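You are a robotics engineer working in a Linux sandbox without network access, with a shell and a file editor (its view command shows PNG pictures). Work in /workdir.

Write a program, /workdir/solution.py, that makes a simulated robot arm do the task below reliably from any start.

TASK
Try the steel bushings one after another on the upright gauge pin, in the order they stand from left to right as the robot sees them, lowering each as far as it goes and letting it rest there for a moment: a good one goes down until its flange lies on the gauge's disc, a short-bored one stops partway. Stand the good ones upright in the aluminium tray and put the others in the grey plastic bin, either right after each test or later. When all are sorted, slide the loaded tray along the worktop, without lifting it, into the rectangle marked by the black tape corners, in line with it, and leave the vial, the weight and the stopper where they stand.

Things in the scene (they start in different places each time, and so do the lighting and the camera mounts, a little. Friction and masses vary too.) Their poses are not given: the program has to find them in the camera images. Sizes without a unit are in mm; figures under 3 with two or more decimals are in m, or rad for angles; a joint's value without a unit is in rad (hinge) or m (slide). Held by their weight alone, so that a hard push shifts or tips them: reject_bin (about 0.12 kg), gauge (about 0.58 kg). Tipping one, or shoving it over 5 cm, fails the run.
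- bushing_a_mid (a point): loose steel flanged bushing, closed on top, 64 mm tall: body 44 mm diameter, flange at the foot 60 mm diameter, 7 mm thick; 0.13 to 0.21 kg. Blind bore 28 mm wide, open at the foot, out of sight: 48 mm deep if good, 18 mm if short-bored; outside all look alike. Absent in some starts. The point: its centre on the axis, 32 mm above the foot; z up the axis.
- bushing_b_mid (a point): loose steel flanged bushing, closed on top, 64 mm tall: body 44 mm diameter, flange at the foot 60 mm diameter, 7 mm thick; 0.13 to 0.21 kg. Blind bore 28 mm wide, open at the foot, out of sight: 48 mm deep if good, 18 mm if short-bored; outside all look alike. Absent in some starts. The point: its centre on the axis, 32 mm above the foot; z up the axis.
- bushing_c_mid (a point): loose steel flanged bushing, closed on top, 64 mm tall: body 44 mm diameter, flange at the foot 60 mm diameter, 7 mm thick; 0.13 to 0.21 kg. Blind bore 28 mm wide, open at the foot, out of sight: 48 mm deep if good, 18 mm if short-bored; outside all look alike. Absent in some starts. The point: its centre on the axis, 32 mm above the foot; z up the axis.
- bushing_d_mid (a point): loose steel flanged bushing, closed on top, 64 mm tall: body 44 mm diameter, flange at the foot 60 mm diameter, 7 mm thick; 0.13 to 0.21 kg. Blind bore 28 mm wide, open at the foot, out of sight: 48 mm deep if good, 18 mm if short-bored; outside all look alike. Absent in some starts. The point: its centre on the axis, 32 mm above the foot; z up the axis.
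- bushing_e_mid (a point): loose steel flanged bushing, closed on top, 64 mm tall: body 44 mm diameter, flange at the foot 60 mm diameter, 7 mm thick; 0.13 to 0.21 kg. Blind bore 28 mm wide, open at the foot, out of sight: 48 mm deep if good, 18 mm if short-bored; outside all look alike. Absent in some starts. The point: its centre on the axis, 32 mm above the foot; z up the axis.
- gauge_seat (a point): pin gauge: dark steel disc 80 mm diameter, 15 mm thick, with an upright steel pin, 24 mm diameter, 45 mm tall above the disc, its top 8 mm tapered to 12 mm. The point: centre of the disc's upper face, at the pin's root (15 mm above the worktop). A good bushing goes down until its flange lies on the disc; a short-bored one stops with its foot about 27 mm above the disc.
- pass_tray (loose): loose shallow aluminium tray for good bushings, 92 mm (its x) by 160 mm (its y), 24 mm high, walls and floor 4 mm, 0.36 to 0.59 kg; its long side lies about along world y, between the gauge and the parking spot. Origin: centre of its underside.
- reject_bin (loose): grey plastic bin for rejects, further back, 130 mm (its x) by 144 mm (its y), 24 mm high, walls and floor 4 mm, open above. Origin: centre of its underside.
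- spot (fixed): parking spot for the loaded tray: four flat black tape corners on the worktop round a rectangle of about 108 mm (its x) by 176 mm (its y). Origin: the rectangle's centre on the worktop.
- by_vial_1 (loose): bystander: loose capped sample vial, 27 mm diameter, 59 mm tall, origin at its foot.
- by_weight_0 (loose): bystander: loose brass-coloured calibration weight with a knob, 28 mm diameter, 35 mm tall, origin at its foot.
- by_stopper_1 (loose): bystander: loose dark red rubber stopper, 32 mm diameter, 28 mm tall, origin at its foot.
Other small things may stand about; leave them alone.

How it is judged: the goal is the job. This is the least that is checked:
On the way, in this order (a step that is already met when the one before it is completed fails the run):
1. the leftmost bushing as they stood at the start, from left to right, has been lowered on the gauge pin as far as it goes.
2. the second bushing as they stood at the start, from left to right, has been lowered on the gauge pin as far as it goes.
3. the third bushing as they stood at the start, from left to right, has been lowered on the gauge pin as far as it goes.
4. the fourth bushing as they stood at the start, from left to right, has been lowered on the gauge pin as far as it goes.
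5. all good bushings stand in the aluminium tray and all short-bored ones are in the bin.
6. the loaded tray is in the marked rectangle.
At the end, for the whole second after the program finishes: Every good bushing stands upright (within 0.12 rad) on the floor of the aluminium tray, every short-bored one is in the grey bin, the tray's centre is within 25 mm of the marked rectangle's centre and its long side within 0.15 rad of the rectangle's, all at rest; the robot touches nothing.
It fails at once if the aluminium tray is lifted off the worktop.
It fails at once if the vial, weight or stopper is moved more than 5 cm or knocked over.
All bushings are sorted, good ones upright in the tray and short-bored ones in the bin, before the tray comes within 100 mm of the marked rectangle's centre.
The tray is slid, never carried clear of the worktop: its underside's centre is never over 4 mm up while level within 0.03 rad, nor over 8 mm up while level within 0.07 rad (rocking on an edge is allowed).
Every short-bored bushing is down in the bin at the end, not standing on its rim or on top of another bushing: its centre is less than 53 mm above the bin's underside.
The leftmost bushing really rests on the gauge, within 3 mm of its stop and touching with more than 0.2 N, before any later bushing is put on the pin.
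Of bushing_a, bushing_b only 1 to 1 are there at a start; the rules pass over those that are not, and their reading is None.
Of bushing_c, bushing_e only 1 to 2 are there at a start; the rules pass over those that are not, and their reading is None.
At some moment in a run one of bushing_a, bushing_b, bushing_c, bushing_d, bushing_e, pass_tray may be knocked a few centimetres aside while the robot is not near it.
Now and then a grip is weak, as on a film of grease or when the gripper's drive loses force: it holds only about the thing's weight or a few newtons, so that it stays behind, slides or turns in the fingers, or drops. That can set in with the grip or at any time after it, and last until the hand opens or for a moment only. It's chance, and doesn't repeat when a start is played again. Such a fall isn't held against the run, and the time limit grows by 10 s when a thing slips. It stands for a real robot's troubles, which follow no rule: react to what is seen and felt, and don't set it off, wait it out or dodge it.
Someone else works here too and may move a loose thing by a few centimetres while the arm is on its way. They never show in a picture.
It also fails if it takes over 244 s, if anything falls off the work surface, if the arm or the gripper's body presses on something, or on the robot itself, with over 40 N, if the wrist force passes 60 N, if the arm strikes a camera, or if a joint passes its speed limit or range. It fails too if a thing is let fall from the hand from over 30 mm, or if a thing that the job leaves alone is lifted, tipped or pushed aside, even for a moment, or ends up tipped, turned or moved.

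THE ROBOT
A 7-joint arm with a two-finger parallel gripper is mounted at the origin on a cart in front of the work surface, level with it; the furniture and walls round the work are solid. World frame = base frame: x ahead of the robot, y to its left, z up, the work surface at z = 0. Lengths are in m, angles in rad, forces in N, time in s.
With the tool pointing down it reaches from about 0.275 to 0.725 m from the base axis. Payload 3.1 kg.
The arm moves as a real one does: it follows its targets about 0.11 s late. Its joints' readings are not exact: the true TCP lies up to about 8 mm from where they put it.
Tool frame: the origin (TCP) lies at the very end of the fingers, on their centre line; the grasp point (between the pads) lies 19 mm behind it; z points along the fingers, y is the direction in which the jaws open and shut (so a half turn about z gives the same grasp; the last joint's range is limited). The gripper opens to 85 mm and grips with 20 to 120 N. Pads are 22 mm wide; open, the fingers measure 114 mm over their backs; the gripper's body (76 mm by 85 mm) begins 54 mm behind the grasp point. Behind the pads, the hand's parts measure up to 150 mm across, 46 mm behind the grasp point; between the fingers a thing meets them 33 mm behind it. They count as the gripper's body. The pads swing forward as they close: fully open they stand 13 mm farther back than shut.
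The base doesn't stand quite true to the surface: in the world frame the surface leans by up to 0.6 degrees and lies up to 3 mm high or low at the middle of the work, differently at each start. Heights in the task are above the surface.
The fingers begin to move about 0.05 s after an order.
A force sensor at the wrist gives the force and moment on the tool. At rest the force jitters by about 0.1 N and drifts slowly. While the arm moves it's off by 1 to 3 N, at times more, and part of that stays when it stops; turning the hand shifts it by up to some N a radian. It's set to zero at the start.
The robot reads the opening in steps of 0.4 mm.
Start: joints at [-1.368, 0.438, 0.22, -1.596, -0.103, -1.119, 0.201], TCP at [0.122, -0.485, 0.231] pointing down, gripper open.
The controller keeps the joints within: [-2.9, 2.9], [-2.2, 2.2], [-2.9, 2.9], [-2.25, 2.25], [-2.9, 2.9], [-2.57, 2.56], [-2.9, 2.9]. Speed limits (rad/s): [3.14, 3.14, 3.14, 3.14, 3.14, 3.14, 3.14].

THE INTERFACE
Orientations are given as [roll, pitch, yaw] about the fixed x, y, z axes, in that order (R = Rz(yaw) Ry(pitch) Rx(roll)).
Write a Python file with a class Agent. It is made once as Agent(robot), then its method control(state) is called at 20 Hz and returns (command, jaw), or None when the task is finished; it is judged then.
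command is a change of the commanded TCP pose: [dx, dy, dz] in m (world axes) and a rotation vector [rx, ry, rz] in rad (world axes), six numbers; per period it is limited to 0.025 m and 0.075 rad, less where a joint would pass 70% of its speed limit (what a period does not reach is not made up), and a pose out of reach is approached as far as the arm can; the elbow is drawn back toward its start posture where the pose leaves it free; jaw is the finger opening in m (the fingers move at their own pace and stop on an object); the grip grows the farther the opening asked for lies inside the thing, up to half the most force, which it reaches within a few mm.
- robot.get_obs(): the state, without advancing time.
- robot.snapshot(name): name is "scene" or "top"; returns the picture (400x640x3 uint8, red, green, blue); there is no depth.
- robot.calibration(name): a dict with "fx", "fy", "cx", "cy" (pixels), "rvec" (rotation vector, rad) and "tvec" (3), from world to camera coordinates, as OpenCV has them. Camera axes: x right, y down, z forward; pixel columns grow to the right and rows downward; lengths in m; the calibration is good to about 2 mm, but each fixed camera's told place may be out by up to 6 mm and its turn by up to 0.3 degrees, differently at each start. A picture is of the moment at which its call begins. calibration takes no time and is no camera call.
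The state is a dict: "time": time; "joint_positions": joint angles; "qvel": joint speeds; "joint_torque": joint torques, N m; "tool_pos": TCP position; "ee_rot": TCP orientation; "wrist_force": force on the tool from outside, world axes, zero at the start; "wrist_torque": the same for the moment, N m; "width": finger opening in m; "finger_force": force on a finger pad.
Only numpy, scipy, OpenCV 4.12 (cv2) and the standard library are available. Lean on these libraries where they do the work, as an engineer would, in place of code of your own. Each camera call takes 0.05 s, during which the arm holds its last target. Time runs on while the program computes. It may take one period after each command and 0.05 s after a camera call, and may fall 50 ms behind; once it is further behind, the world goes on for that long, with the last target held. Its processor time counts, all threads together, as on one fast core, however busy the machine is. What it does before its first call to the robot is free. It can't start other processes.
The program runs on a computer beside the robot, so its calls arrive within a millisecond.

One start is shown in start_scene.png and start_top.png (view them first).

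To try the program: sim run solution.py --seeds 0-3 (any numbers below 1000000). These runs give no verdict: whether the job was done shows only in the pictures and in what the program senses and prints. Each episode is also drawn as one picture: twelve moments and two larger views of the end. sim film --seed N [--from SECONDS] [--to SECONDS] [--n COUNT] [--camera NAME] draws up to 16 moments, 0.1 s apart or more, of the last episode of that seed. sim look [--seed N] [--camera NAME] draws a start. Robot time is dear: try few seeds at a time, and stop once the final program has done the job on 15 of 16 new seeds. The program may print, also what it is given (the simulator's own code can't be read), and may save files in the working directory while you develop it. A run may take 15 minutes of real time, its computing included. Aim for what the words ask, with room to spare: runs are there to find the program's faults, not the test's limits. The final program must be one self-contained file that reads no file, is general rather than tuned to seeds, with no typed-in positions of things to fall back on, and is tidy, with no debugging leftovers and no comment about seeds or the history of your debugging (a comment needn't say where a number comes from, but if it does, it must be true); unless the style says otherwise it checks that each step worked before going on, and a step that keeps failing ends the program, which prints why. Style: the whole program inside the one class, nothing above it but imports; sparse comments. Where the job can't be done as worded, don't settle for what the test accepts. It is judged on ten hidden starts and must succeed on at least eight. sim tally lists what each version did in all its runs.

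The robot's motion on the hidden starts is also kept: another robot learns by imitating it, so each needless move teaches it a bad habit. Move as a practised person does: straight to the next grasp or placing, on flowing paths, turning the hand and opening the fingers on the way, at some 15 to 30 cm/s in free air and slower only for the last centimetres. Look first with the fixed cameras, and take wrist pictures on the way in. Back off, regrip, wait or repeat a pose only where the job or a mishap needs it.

View /workdir/start_scene.png

View /workdir/start_top.png

```bash
cd /workdir; ls -la; sim --help; sim run --help; sim look --help; sim film --help; nproc; python3 -V
```

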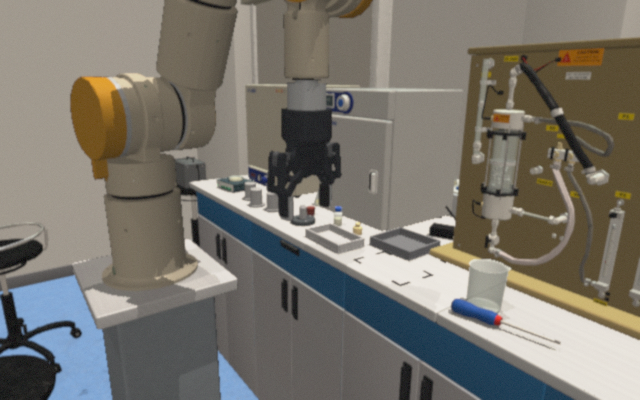

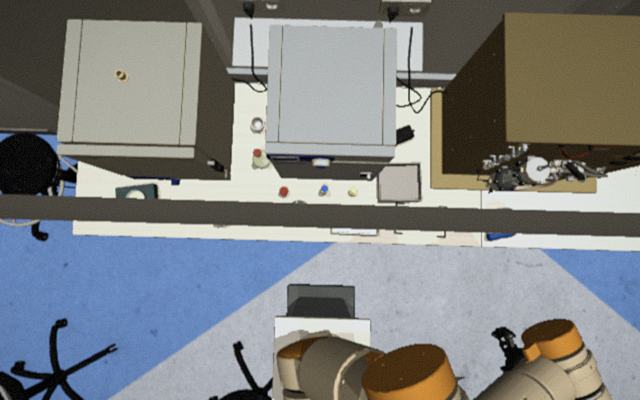

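```text
total 816
drwxr-xr-x  3 agent agent   4096 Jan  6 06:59 .
drwxr-xr-x 23 root  root    4096 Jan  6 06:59 ..
drwxr-xr-x  2 agent agent   4096 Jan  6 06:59 pics
-rw-r--r--  1 agent agent 389110 Jan  1  1970 start_scene.png
-rw-r--r--  1 agent agent 433240 Jan  1  1970 start_top.png
usage: sim [-h] {run,look,film,tally} ...

positional arguments:
  {run,look,film,tally}

options:
  -h, --help            show this help message and exit
usage: sim run [-h] [--seeds SEEDS] [--film] program

positional arguments:
  program

options:
  -h, --help     show this help message and exit
  --seeds SEEDS
  --film
usage: sim look [-h] [--seed SEED] [--camera CAMERA]

options:
  -h, --help       show this help message and exit
  --seed SEED
  --camera CAMERA
usage: sim film [-h] [--seed SEED] [--from START] [--to STOP] [--n N]
                [--camera CAMERA]

options:
  -h, --help       show this help message and exit
  --seed SEED
  --from START
  --to STOP
  --n N
  --camera CAMERA
4
Python 3.13.15
```

```bash
cd /workdir; for s in 0 1 2 3; do sim look --seed $s; done; sim look --seed 0 --camera wrist; sim look --seed 0 --camera top; ls pics; sim tally
```

```text
picture: /workdir/pics/look_1.png
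picture: /workdir/pics/look_2.png
picture: /workdir/pics/look_3.png
picture: /workdir/pics/look_4.png
picture: /workdir/pics/look_6.png
look_1.png
look_2.png
look_3.png
look_4.png
look_6.png
no runs yet
refused: cameras: scene, top
```

View /workdir/pics/look_1.png

View /workdir/pics/look_2.png

View /workdir/pics/look_6.png

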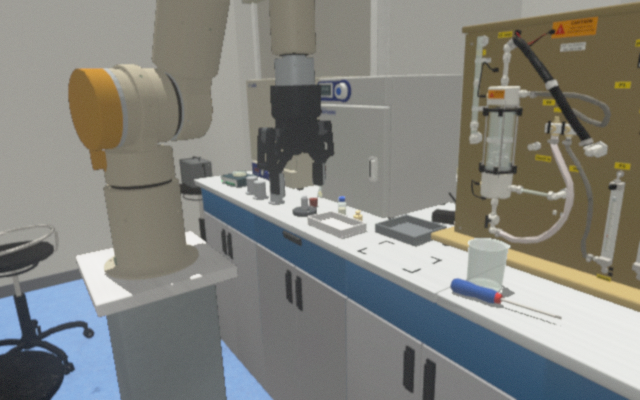

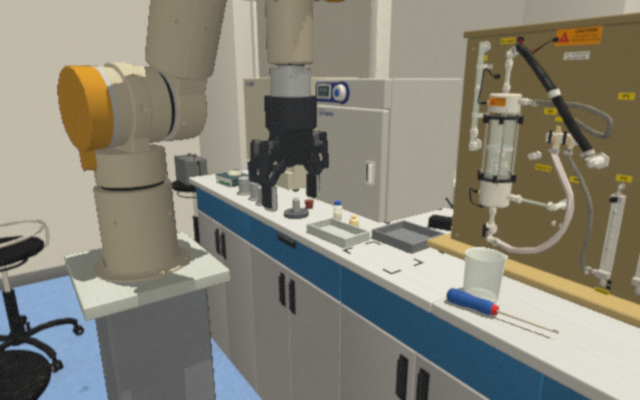

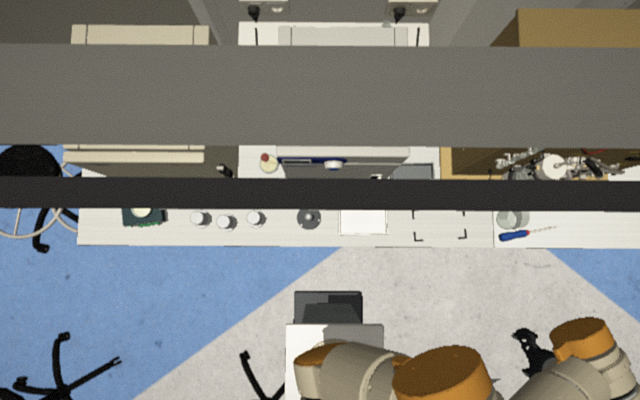

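```bash
cd /workdir; mkdir -p d; for s in 0 1 2 3 4 5 6 7 8 9 10 11; do for c in top scene; do f=$(sim look --seed $s --camera $c | awk '{print $2}'); cp $f d/look_${c}_$s.png; done; done
python3 -c "
import cv2,numpy as np
for c in ['top','scene']:
  im=[cv2.imread(f'd/look_{c}_{s}.png') for s in range(12)]
  print(im[0].shape)
  cv2.imwrite(f'd/m_{c}.png',np.vstack([np.hstack(im[i:i+3]) for i in range(0,12,3)]))
"
```

View /workdir/d/m_top.png

View /workdir/d/m_scene.png

```text
(400, 640, 3)
(400, 640, 3)
```

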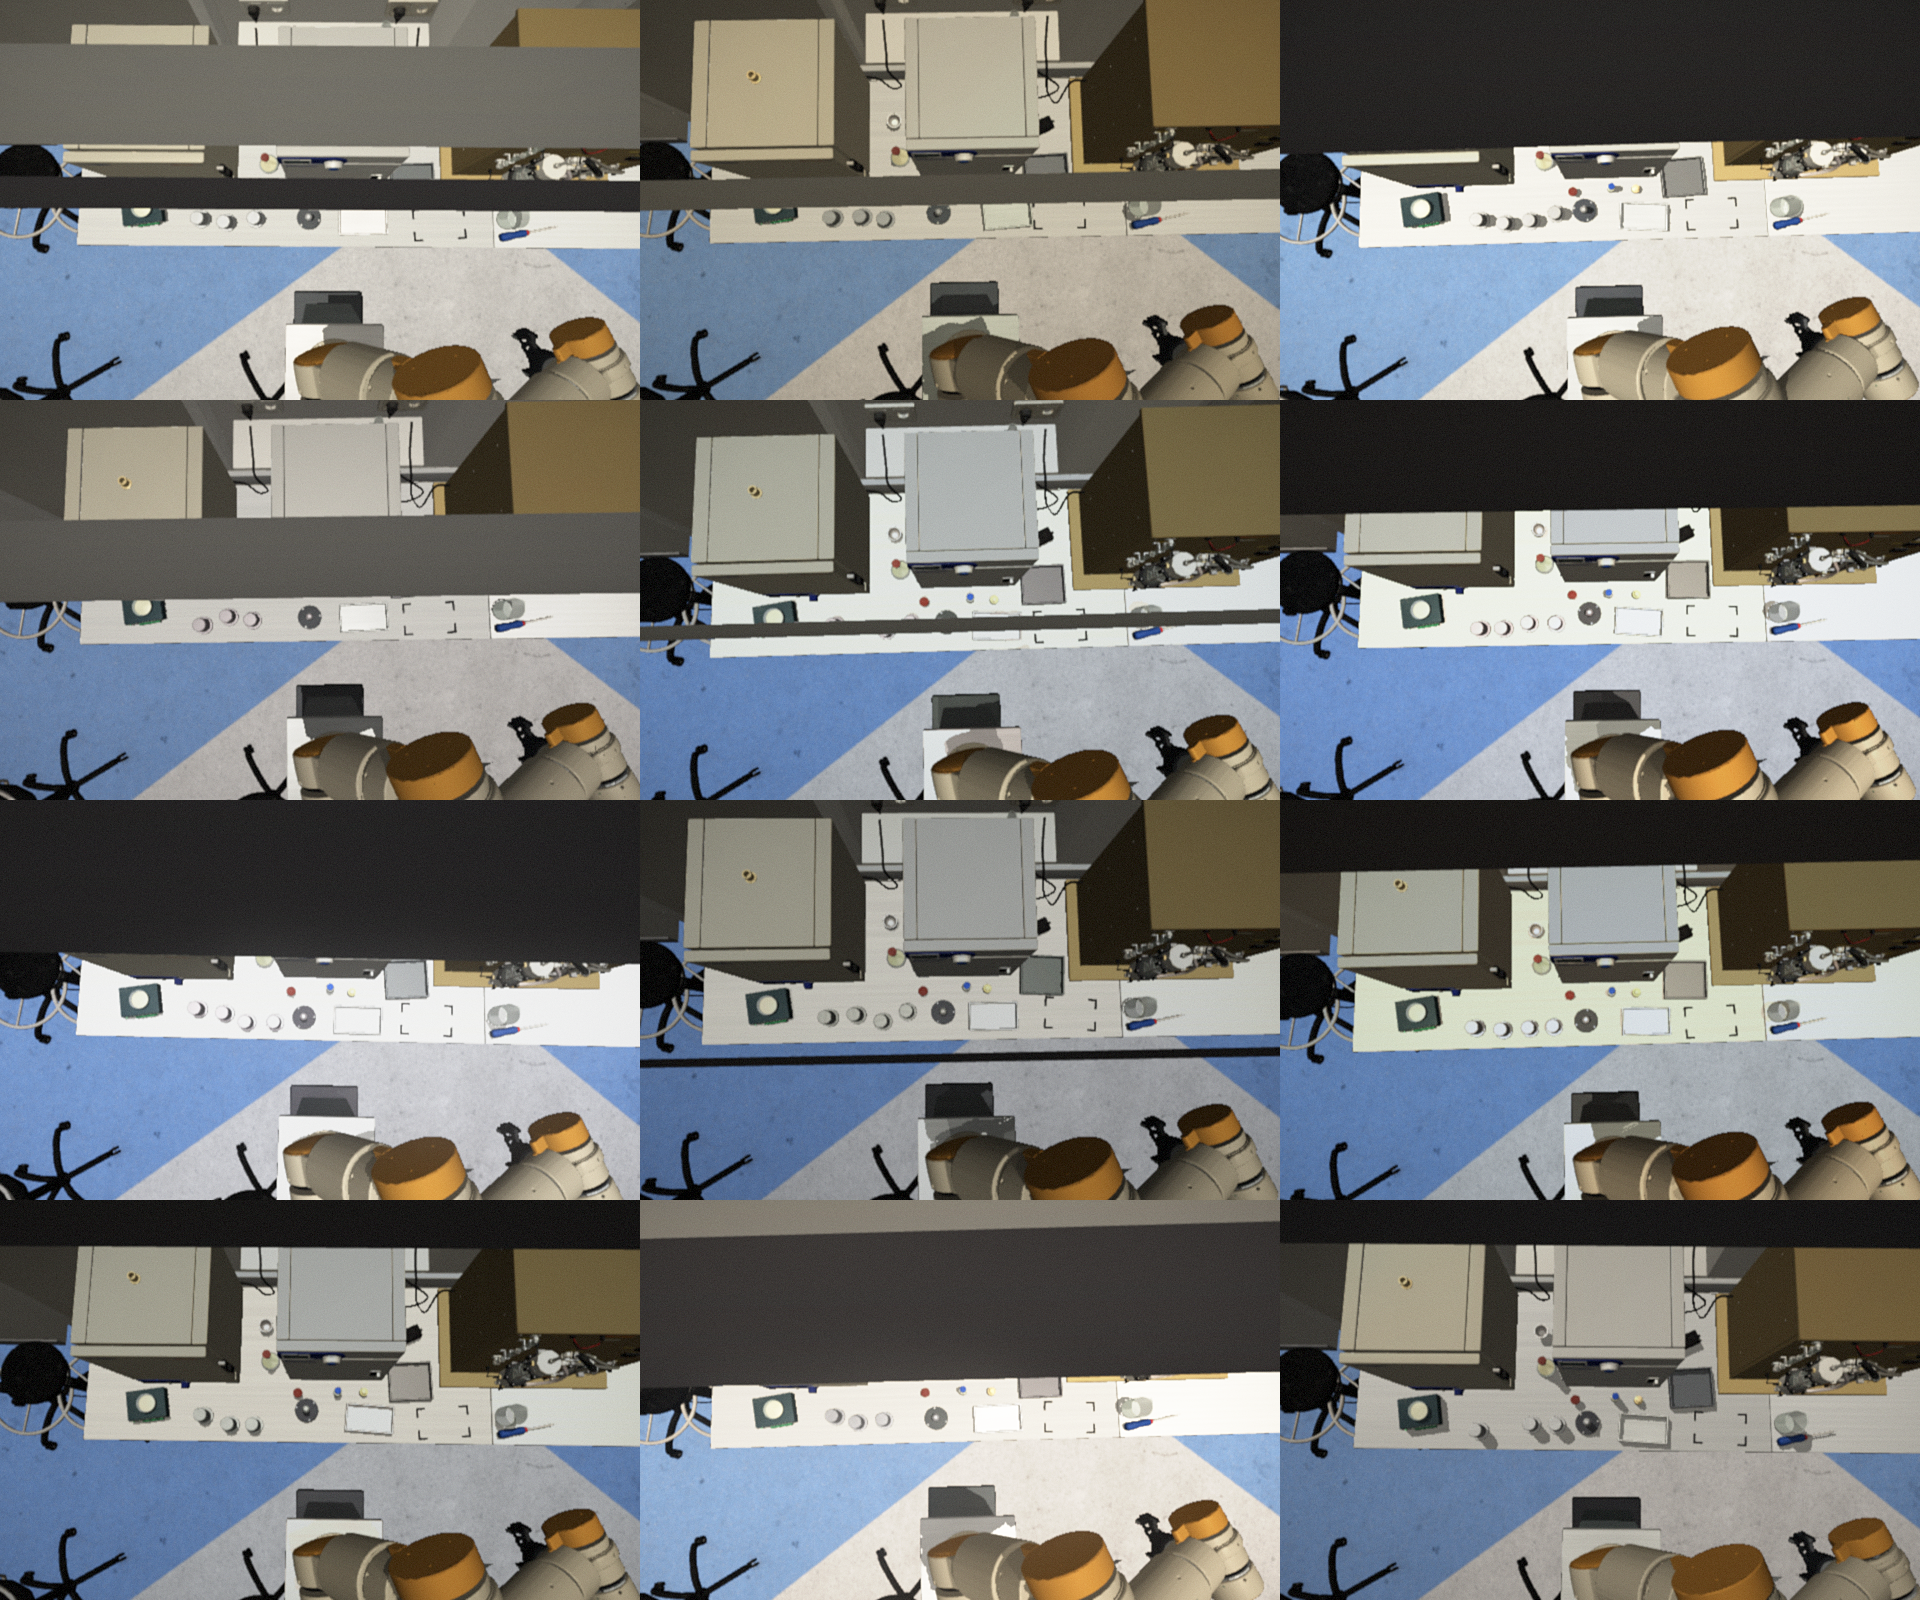

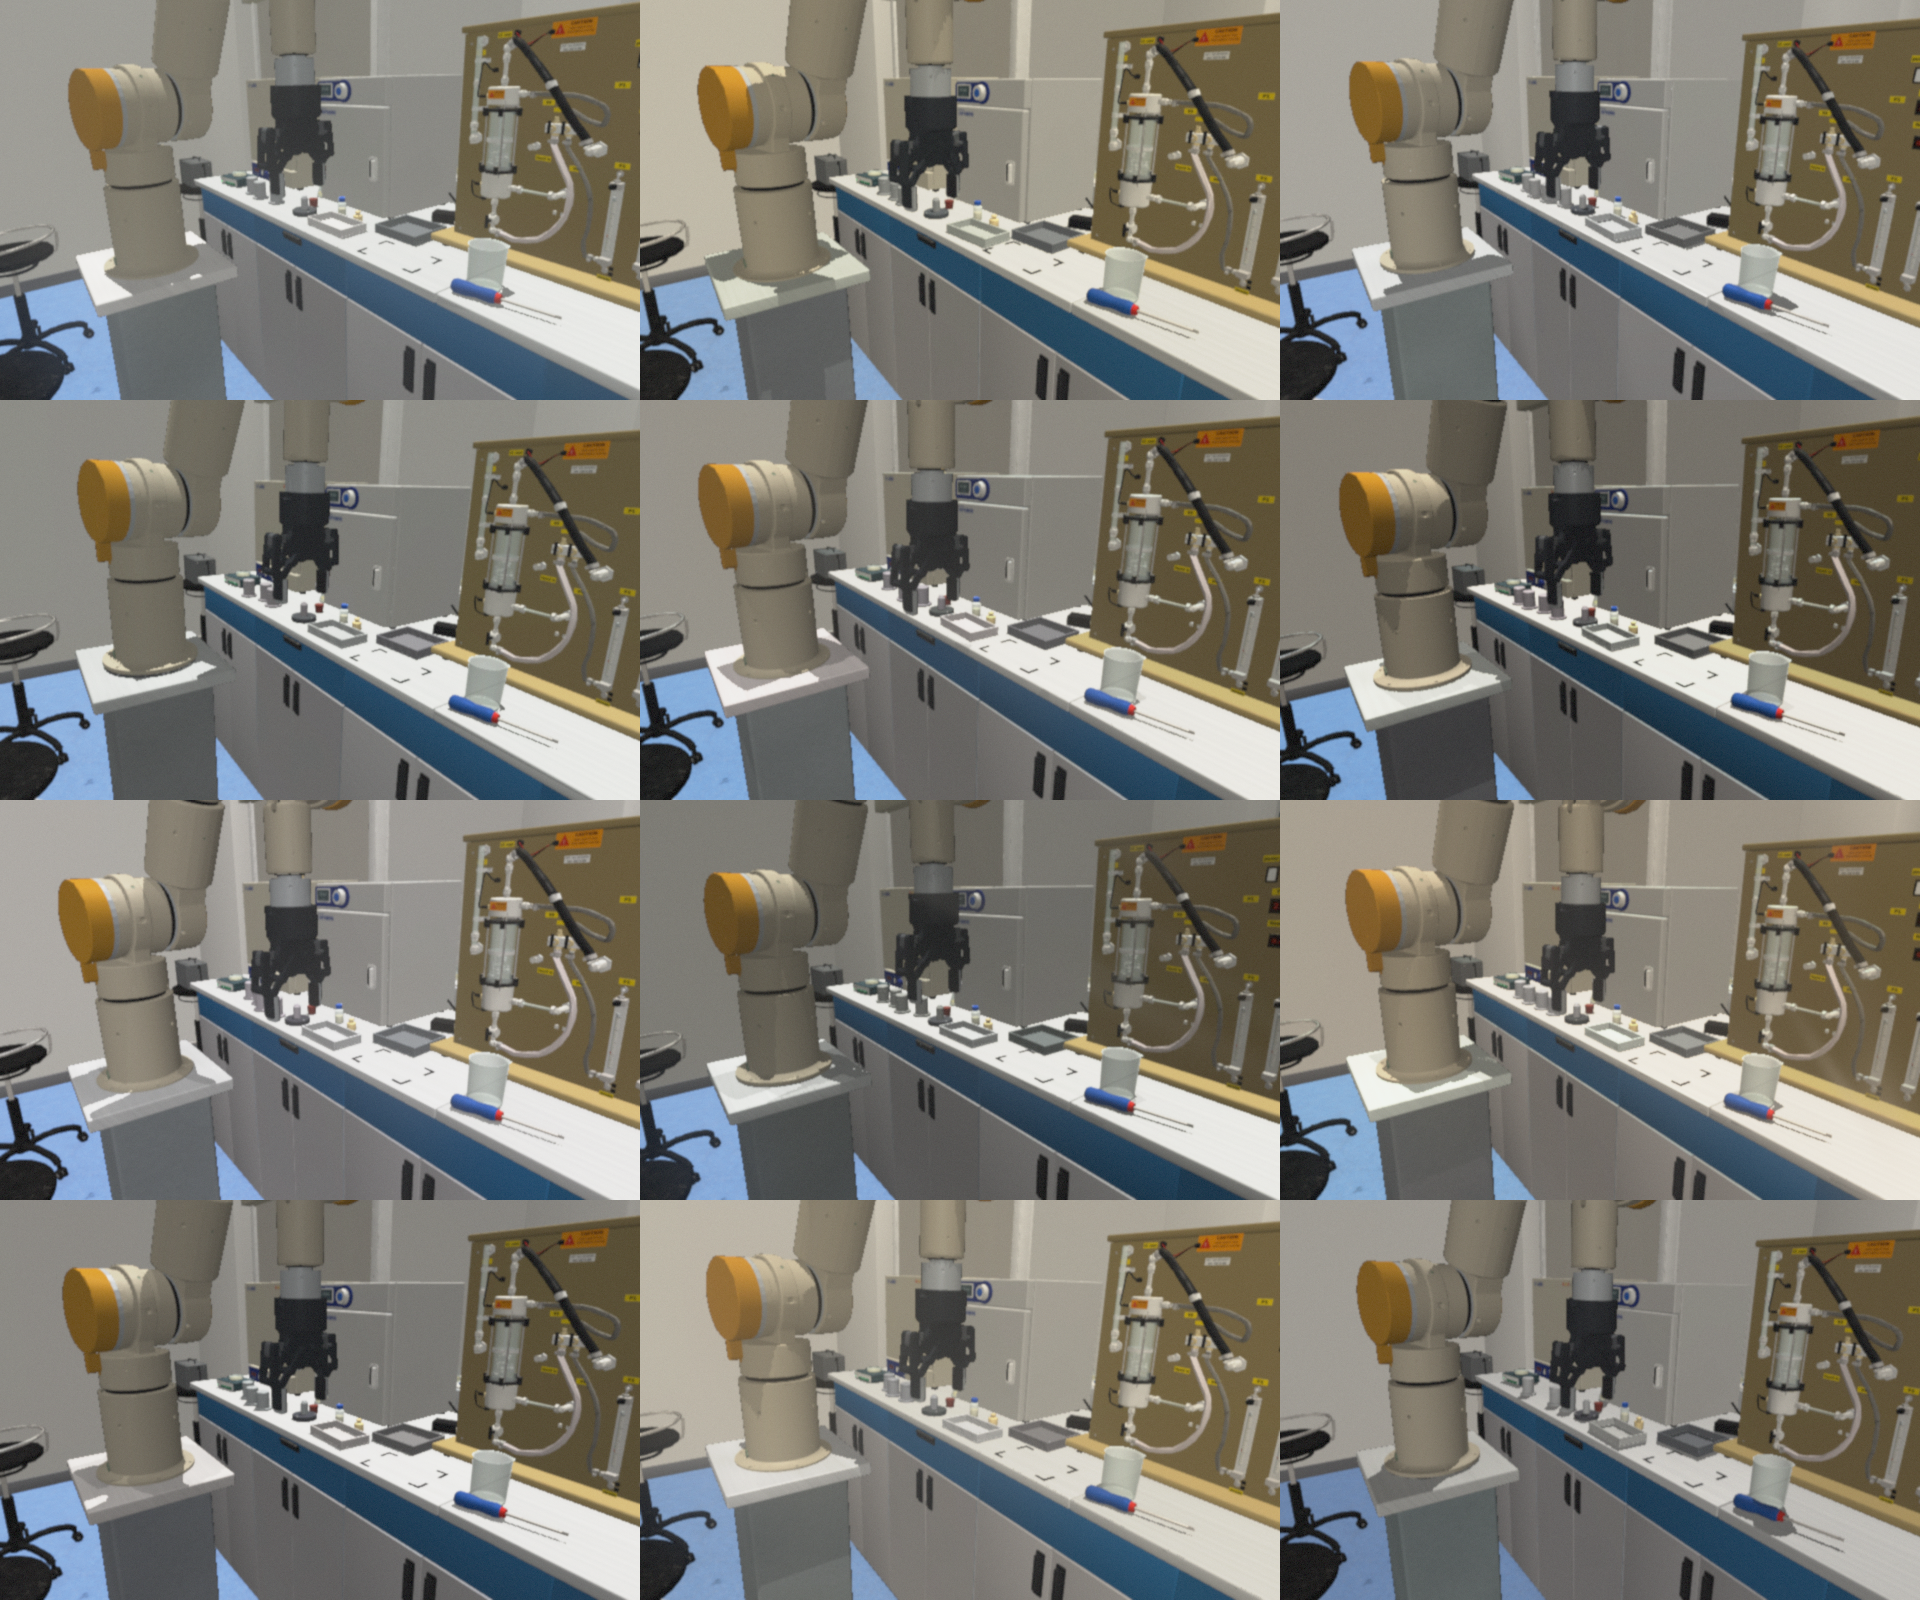

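```bash
cd /workdir; cat > probe0.py <<'E'
import numpy as np, cv2, pickle, time
class Agent:
    def __init__(s, robot):
        s.r=robot; s.k=0; s.D={'ims':[], 'st':[]}
        s.D['cal']={c:robot.calibration(c) for c in ('scene','top')}
        print(s.D['cal']); print(robot.get_obs())
        s.tag='%.4f'%s.D['cal']['top']['tvec'][0]
    def snap(s):
        for c in ('scene','top'):
            s.D['ims'].append((c,s.r.get_obs(),s.r.snapshot(c)))
    def control(s,st):
        s.k+=1; s.D['st'].append(st)
        if s.k==1: s.snap(); s.snap()
        if s.k<=20: return [0.008,0.004,0.003,0,0,0],0.085
        if s.k<=28: return [0,0,0,0,0,0],0.085
        s.snap(); s.snap()
        pickle.dump(s.D,open('d/p0_%s.pkl'%s.tag,'wb')); print(s.tag, st)
        return None
E
time sim run probe0.py --seeds 0-1; ls d/*.pkl pics
```

```text
seed 0: ran (3.1 s)
  peaks (forces smoothed over 0.04 s; joint_speed as a share of its limit): {'wrist_N': 2.44, 'joint_speed': 0.12}
  printed:
    {'scene': {'fx': 431.2836760480749, 'fy': 431.2836760480749, 'cx': 320.63047150909097, 'cy': 200.9055671734619, 'rvec': array([ 1.75564417, -0.58700035,  0.40191656]), 'tvec': array([-0.41019194,  0.15288508,  1.05248833])}, 'top': {'fx': 406.0393753510889, 'fy': 406.0393753510889, 'cx': 317.5835255726338, 'cy': 202.11047920408117, 'rvec': array([ 2.16695266, -2.16162663,  0.11233279]), 'tvec': array([0.05642177, 0.55161189, 1.31052313])}}
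    {'time': 0.0, 'joint_positions': array([-1.36759563,  0.43796428,  0.22061237, -1.59582988, -0.10169383,
           -1.1194367 ,  0.20133156]), 'qvel': array([-0.00528371, -0.00175732, -0.00467112,  0.00105151, -0.00016943,
            0.00301971,  0.00081751]), 'joint_torque': array([-5.93473857e-01, -8.76585283e+01, -3.31763203e+00,  3.04032258e+01,
           -1.86236503e+00,  7.69297676e-03,  6.49586349e-02]), 'tool_pos': array([ 0.12295559, -0.48451413,  0.2311023 ]), 'ee_rot': array([-3.14019164e+00,  4.75949658e-04, -1.32365957e+00]), 'wrist_force': array([0., 0., 0.]), 'wrist_torque': array([-0.00218391, -0.00141264, -0.00328495]), 'finger_force': 0.0, 'width': 0.085536}
    0.0564 {'time': 1.6, 'joint_positions': array([-1.06159634,  0.34948338,  0.2944926 , -1.53115436, -0.1038223 ,
           -1.27370489,  0.57140554]), 'qvel': array([ 0.01666345, -0.00483851, -0.0316358 ,  0.01237741, -0.00050038,
           -0.00584494,  0.00092973]), 'joint_torque': array([ 17.791952  , -43.9369897 ,  -9.38079853,  32.03041413,
            -5.26648912,  -3.17374894,   0.46867598]), 'tool_pos': array([ 0.28213958, -0.40494104,  0.29245015]), 'ee_rot': array([-3.13996737e+00, -2.13937641e-03, -1.32476769e+00]), 'wrist_force': array([-0.41612158,  0.33759103, -0.2815523 ]), 'wrist_torque': array([-0.00280962,  0.0333433 , -0.00456395]), 'finger_force': 0.0, 'width': 0.084832}
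seed 1: ran (3.1 s)
  peaks (forces smoothed over 0.04 s; joint_speed as a share of its limit): {'wrist_N': 2.55, 'joint_speed': 0.12}
  printed:
    {'scene': {'fx': 431.2836760480749, 'fy': 431.2836760480749, 'cx': 320.63047150909097, 'cy': 200.9055671734619, 'rvec': array([ 1.77576178, -0.57460853,  0.42186558]), 'tvec': array([-0.42430588,  0.14901891,  1.02764424])}, 'top': {'fx': 406.0393753510889, 'fy': 406.0393753510889, 'cx': 317.5835255726338, 'cy': 202.11047920408117, 'rvec': array([ 2.16545128, -2.20698479,  0.0889424 ]), 'tvec': array([0.05035245, 0.51770261, 1.32126896])}}
    {'time': 0.0, 'joint_positions': array([-1.3676803 ,  0.44525067,  0.22056967, -1.60167018, -0.10170565,
           -1.11934643,  0.20129067]), 'qvel': array([-0.0108864 , -0.00322674, -0.00578227,  0.00440188, -0.00157035,
            0.00162141,  0.00106013]), 'joint_torque': array([ 1.89131517e-01, -6.24663116e+01, -3.11689739e+00,  2.08472042e+01,
           -1.75016579e+00, -1.40314383e-02,  6.38347128e-02]), 'tool_pos': array([ 0.12170967, -0.48084131,  0.22577223]), 'ee_rot': array([-3.14078226,  0.01340967, -1.32319487]), 'wrist_force': array([0., 0., 0.]), 'wrist_torque': array([ 0.00324162, -0.00741669,  0.0021943 ]), 'finger_force': 0.0, 'width': 0.085536}
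    0.0504 {'time': 1.6, 'joint_positions': array([-1.06157487,  0.35406041,  0.29444002, -1.53221696, -0.10387665,
           -1.27371942,  0.57143728]), 'qvel': array([ 0.01763208, -0.00367746, -0.03259153,  0.02060883,  0.00301891,
           -0.00217442, -0.00037491]), 'joint_torque': array([ 18.07510346, -82.41236081,  -9.00240448,  31.6404002 ,
            -5.11634525,  -3.18417039,   0.4764431 ]), 'tool_pos': array([ 0.28162865, -0.40429699,  0.28987674]), 'ee_rot': array([ 3.14141421,  0.00316608, -1.32470606]), 'wrist_force': array([-0.50963607,  0.29031   , -0.29836156]), 'wrist_torque': array([-0.00291285,  0.02090333,  0.00082213]), 'finger_force': 0.0, 'width': 0.084832}
seed 0 drawn, picture: /workdir/pics/film_2_0.png
seed 1 drawn, picture: /workdir/pics/film_2_1.png
2 run
d/p0_0.0504.pkl
d/p0_0.0564.pkl

pics:
film_2_0.png
film_2_1.png
look_1.png
look_10.png
look_11.png
look_12.png
look_13.png
look_14.png
look_15.png
look_16.png
look_17.png
look_18.png
look_19.png
look_2.png
look_20.png
look_21.png
look_22.png
look_23.png
look_24.png
look_25.png
look_26.png
look_27.png
look_28.png
look_29.png
look_3.png
look_30.png
look_4.png
look_6.png
look_7.png
look_8.png
look_9.png

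real	0m10.694s
user	0m0.025s
sys	0m0.008s
```

View /workdir/pics/film_2_0.png

```bash
cd /workdir; cat > v.py <<'E'
import pickle,cv2,numpy as np,glob
def ortho(im,cal,z=0,x=(0.3,0.75),y=(-0.6,0.65),res=0.001):
    xs=np.arange(x[1],x[0],-res); ys=np.arange(y[1],y[0],-res)
    X,Y=np.meshgrid(xs,ys,indexing='ij')
    R=cv2.Rodrigues(cal['rvec'])[0]
    P=np.stack([X,Y,np.full_like(X,z)],-1)@R.T+cal['tvec']
    u=(P[...,0]/P[...,2]*cal['fx']+cal['cx']).astype('f4');v=(P[...,1]/P[...,2]*cal['fy']+cal['cy']).astype('f4')
    return cv2.remap(im,u,v,cv2.INTER_CUBIC)
if __name__=='__main__':
  D=pickle.load(open('d/p0_0.0564.pkl','rb'))
  for c,k in D['cal'].items():
    R=cv2.Rodrigues(k['rvec'])[0]; print(c,-R.T@k['tvec'],R[2])
  s=D['ims'][-2][2];t=D['ims'][-1][2]
  print(np.std(s.astype(float)-D['ims'][-4][2])/1.41,np.std(t.astype(float)-D['ims'][-3][2])/1.41)
  o=np.vstack([ortho(t,D['cal']['top']),ortho(s,D['cal']['scene']),cv2.resize(s[150:290,200:450],None,fx=5,fy=5,interpolation=cv2.INTER_CUBIC)])
  cv2.imwrite('d/o.png',o[...,::-1])
  for st in D['st']: print(round(st['time'],2),st['tool_pos'].round(4),st['wrist_force'].round(2),st['wrist_torque'].round(3))
E
python3 v.py
```

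View /workdir/d/o.png

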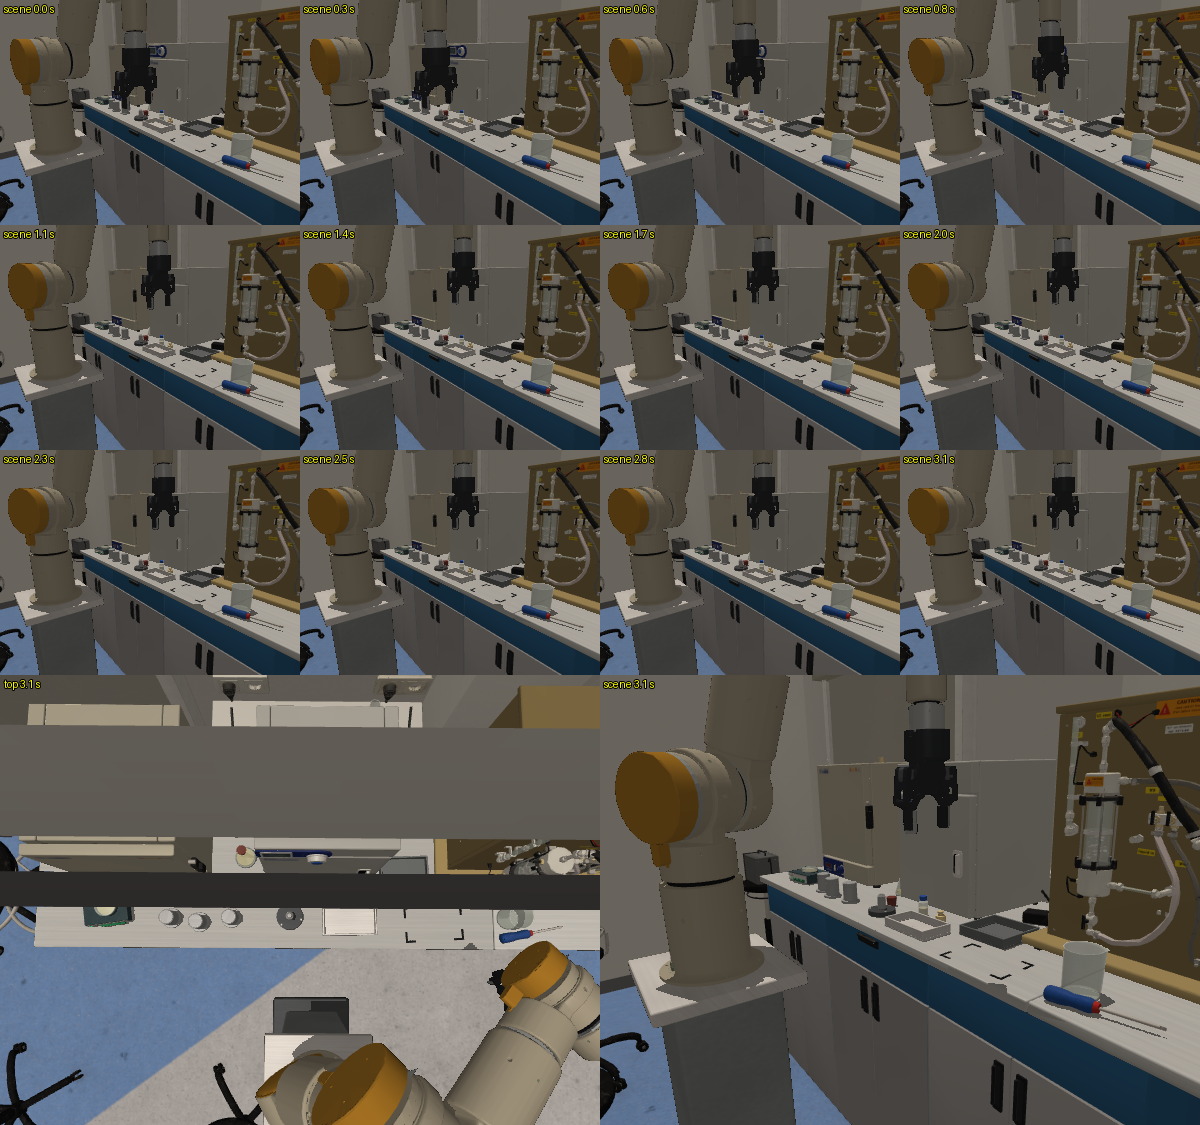

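```text
scene [-0.22091882 -1.04216751  0.40551783] [ 0.55295301  0.79207659 -0.25856845]
top [0.40759313 0.05244787 1.36236817] [ 0.10734592  0.00397752 -0.99421378]
1.6342528573689563 2.762144531724388
0.0 [ 0.123  -0.4845  0.2311] [0. 0. 0.] [-0.002 -0.001 -0.003]
0.25 [ 0.1228 -0.4846  0.2312] [-0.2  -0.2  -0.05] [-0.009  0.02   0.002]
0.3 [ 0.1232 -0.4844  0.2316] [-2.11 -0.65 -0.79] [-0.068  0.162  0.002]
0.35 [ 0.1268 -0.4829  0.234 ] [-2.45  0.67 -0.09] [-0.076  0.188 -0.001]
0.4 [ 0.135  -0.4799  0.2379] [-1.71 -0.01  0.71] [-0.001  0.041 -0.005]
0.45 [ 0.1443 -0.4766  0.2419] [0.57 0.02 1.18] [-0.008 -0.014 -0.013]
0.5 [ 0.153  -0.4729  0.2454] [-0.22  0.06  0.57] [0.002 0.013 0.006]
0.55 [ 0.1613 -0.469   0.2487] [-0.28  0.17 -1.  ] [-0.005  0.02  -0.005]
0.6 [ 0.1694 -0.4646  0.2515] [-0.99 -0.17  0.06] [-0.002  0.006  0.004]
0.65 [ 0.1772 -0.46    0.2542] [-0.55  0.98  0.12] [0.006 0.009 0.008]
0.7 [ 0.1849 -0.4553  0.2567] [-1.11 -0.2   0.22] [ 0.003  0.013 -0.008]
0.75 [ 0.1925 -0.4504  0.259 ] [-1.84 -0.63  0.57] [ 0.029  0.027 -0.005]
0.8 [ 0.2003 -0.4461  0.2617] [-0.91  0.32 -0.72] [ 0.012  0.024 -0.004]
0.85 [ 0.2084 -0.4422  0.2648] [-0.17 -1.03  0.14] [ 0.005  0.003 -0.005]
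0.9 [ 0.2166 -0.4382  0.2679] [-0.84 -0.71 -0.22] [0.007 0.011 0.003]
0.95 [ 0.2247 -0.4342  0.2709] [-0.75 -0.91 -0.66] [-0.003  0.015  0.003]
1.0 [ 0.2328 -0.4301  0.2739] [ 0.01  0.15 -0.67] [-0.005  0.003 -0.005]
1.05 [ 0.241  -0.4259  0.2768] [-0.35  0.12  0.3 ] [ 0.003  0.017 -0.008]
1.1 [ 0.2492 -0.4217  0.2798] [-0.19 -0.09 -0.31] [-0.006  0.011 -0.002]
1.15 [ 0.2574 -0.4174  0.2827] [ 0.27  0.06 -0.07] [-0.005  0.019 -0.   ]
1.2 [ 0.2657 -0.4131  0.2856] [ 0.56  0.86 -0.4 ] [-0.01   0.012  0.002]
1.25 [ 0.2739 -0.4089  0.2885] [-0.48  0.44  0.08] [ 0.019  0.006 -0.008]
1.3 [ 0.2812 -0.4058  0.2911] [0.98 0.86 0.41] [ 0.09  -0.151  0.009]
1.35 [ 0.2842 -0.4047  0.2922] [1.53 0.82 0.33] [ 0.049 -0.125  0.003]
1.4 [ 0.2833 -0.4047  0.292 ] [-0.46  0.43 -0.5 ] [-0.003  0.039  0.001]
1.45 [ 0.2829 -0.4045  0.292 ] [-0.59 -0.23 -0.18] [ 0.002  0.041 -0.007]
1.5 [ 0.2832 -0.4044  0.2922] [0.26 0.36 0.07] [ 0.023 -0.024  0.008]
1.55 [ 0.2827 -0.4046  0.2923] [-0.19  0.17 -0.07] [ 0.001  0.01  -0.003]
1.6 [ 0.2821 -0.4049  0.2925] [-0.42  0.34 -0.28] [-0.003  0.033 -0.005]
```

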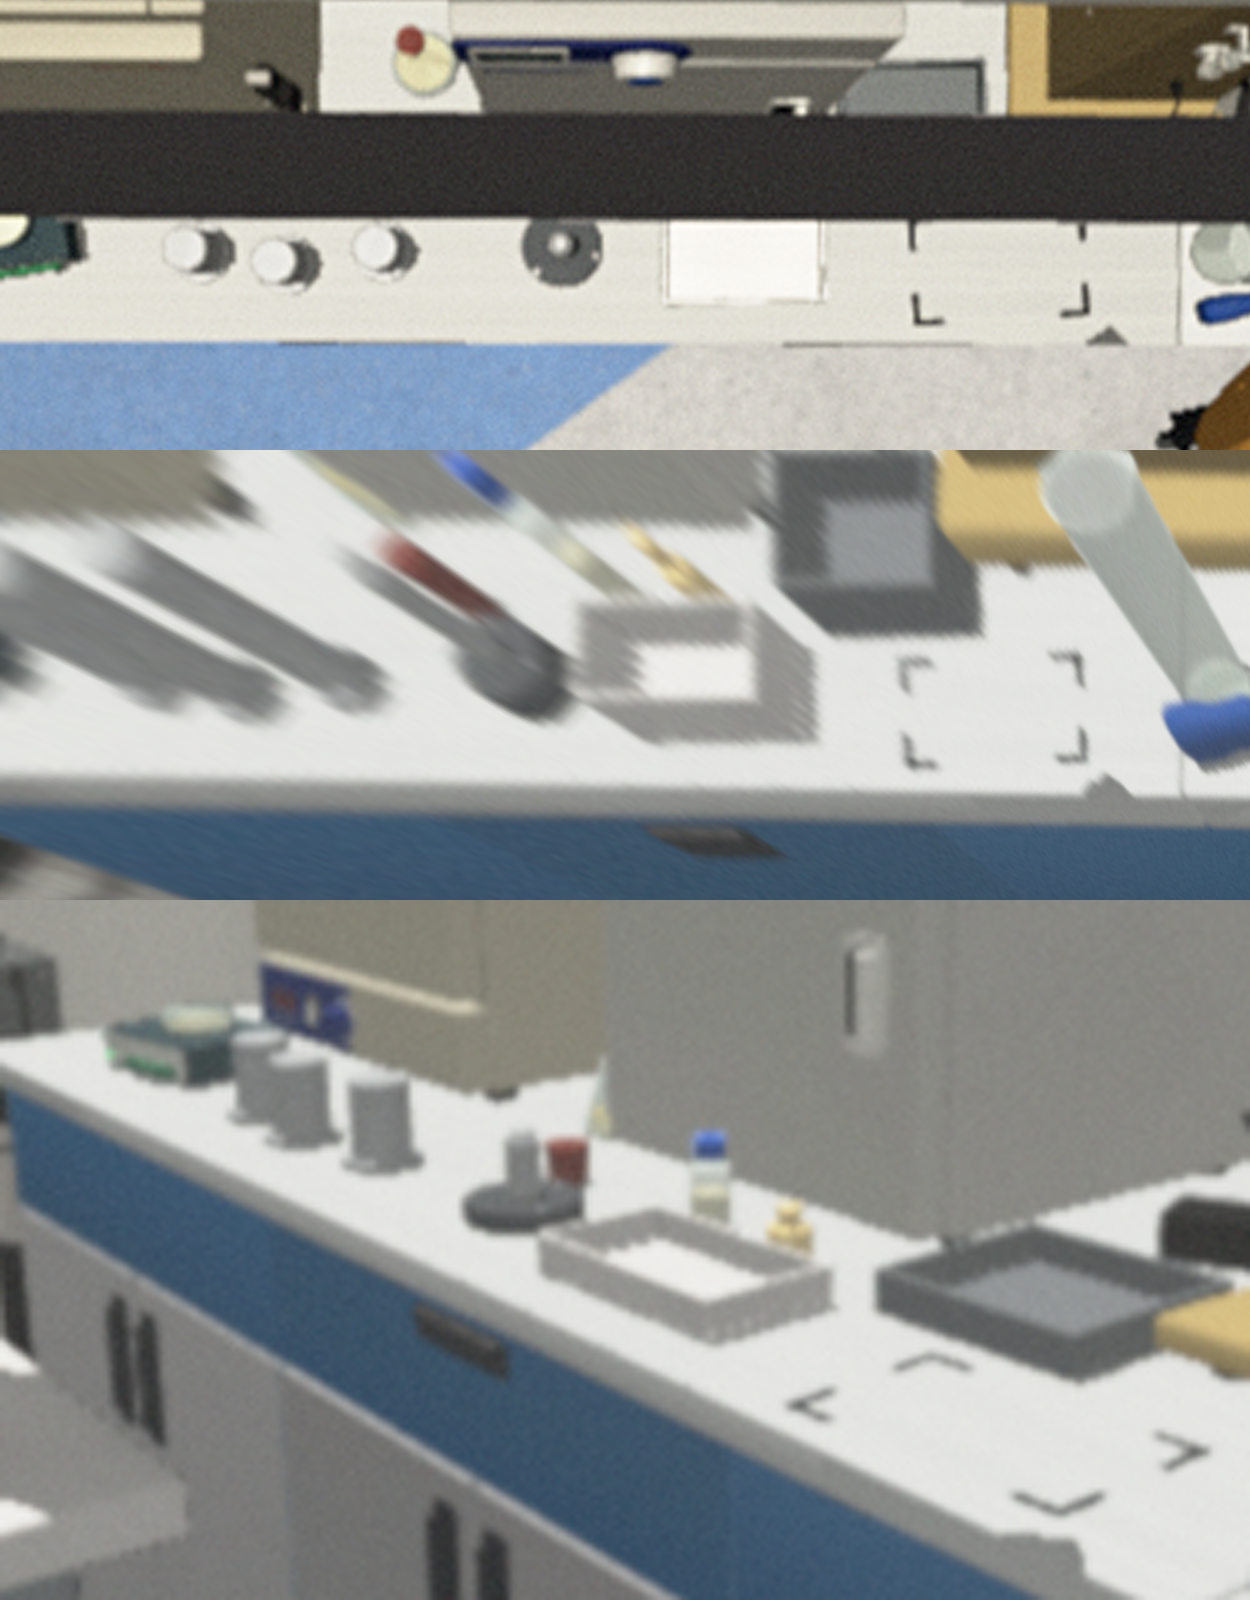

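```bash
cd /workdir; for s in $(seq 12 83); do f=$(sim look --seed $s --camera top | awk '{print $2}'); mv $f d/look_top_$s.png; done; rm pics/look*
python3 -c "
import cv2,numpy as np
im=[]
for s in range(12,84):
  a=cv2.imread(f'd/look_top_{s}.png')[140:270,160:500].copy(); cv2.putText(a,str(s),(2,14),0,0.5,(0,0,255),2); im.append(a)
cv2.imwrite('d/m_top.png',np.vstack([np.hstack(im[i:i+6]) for i in range(0,72,6)]))
"
```

View /workdir/d/m_top.png

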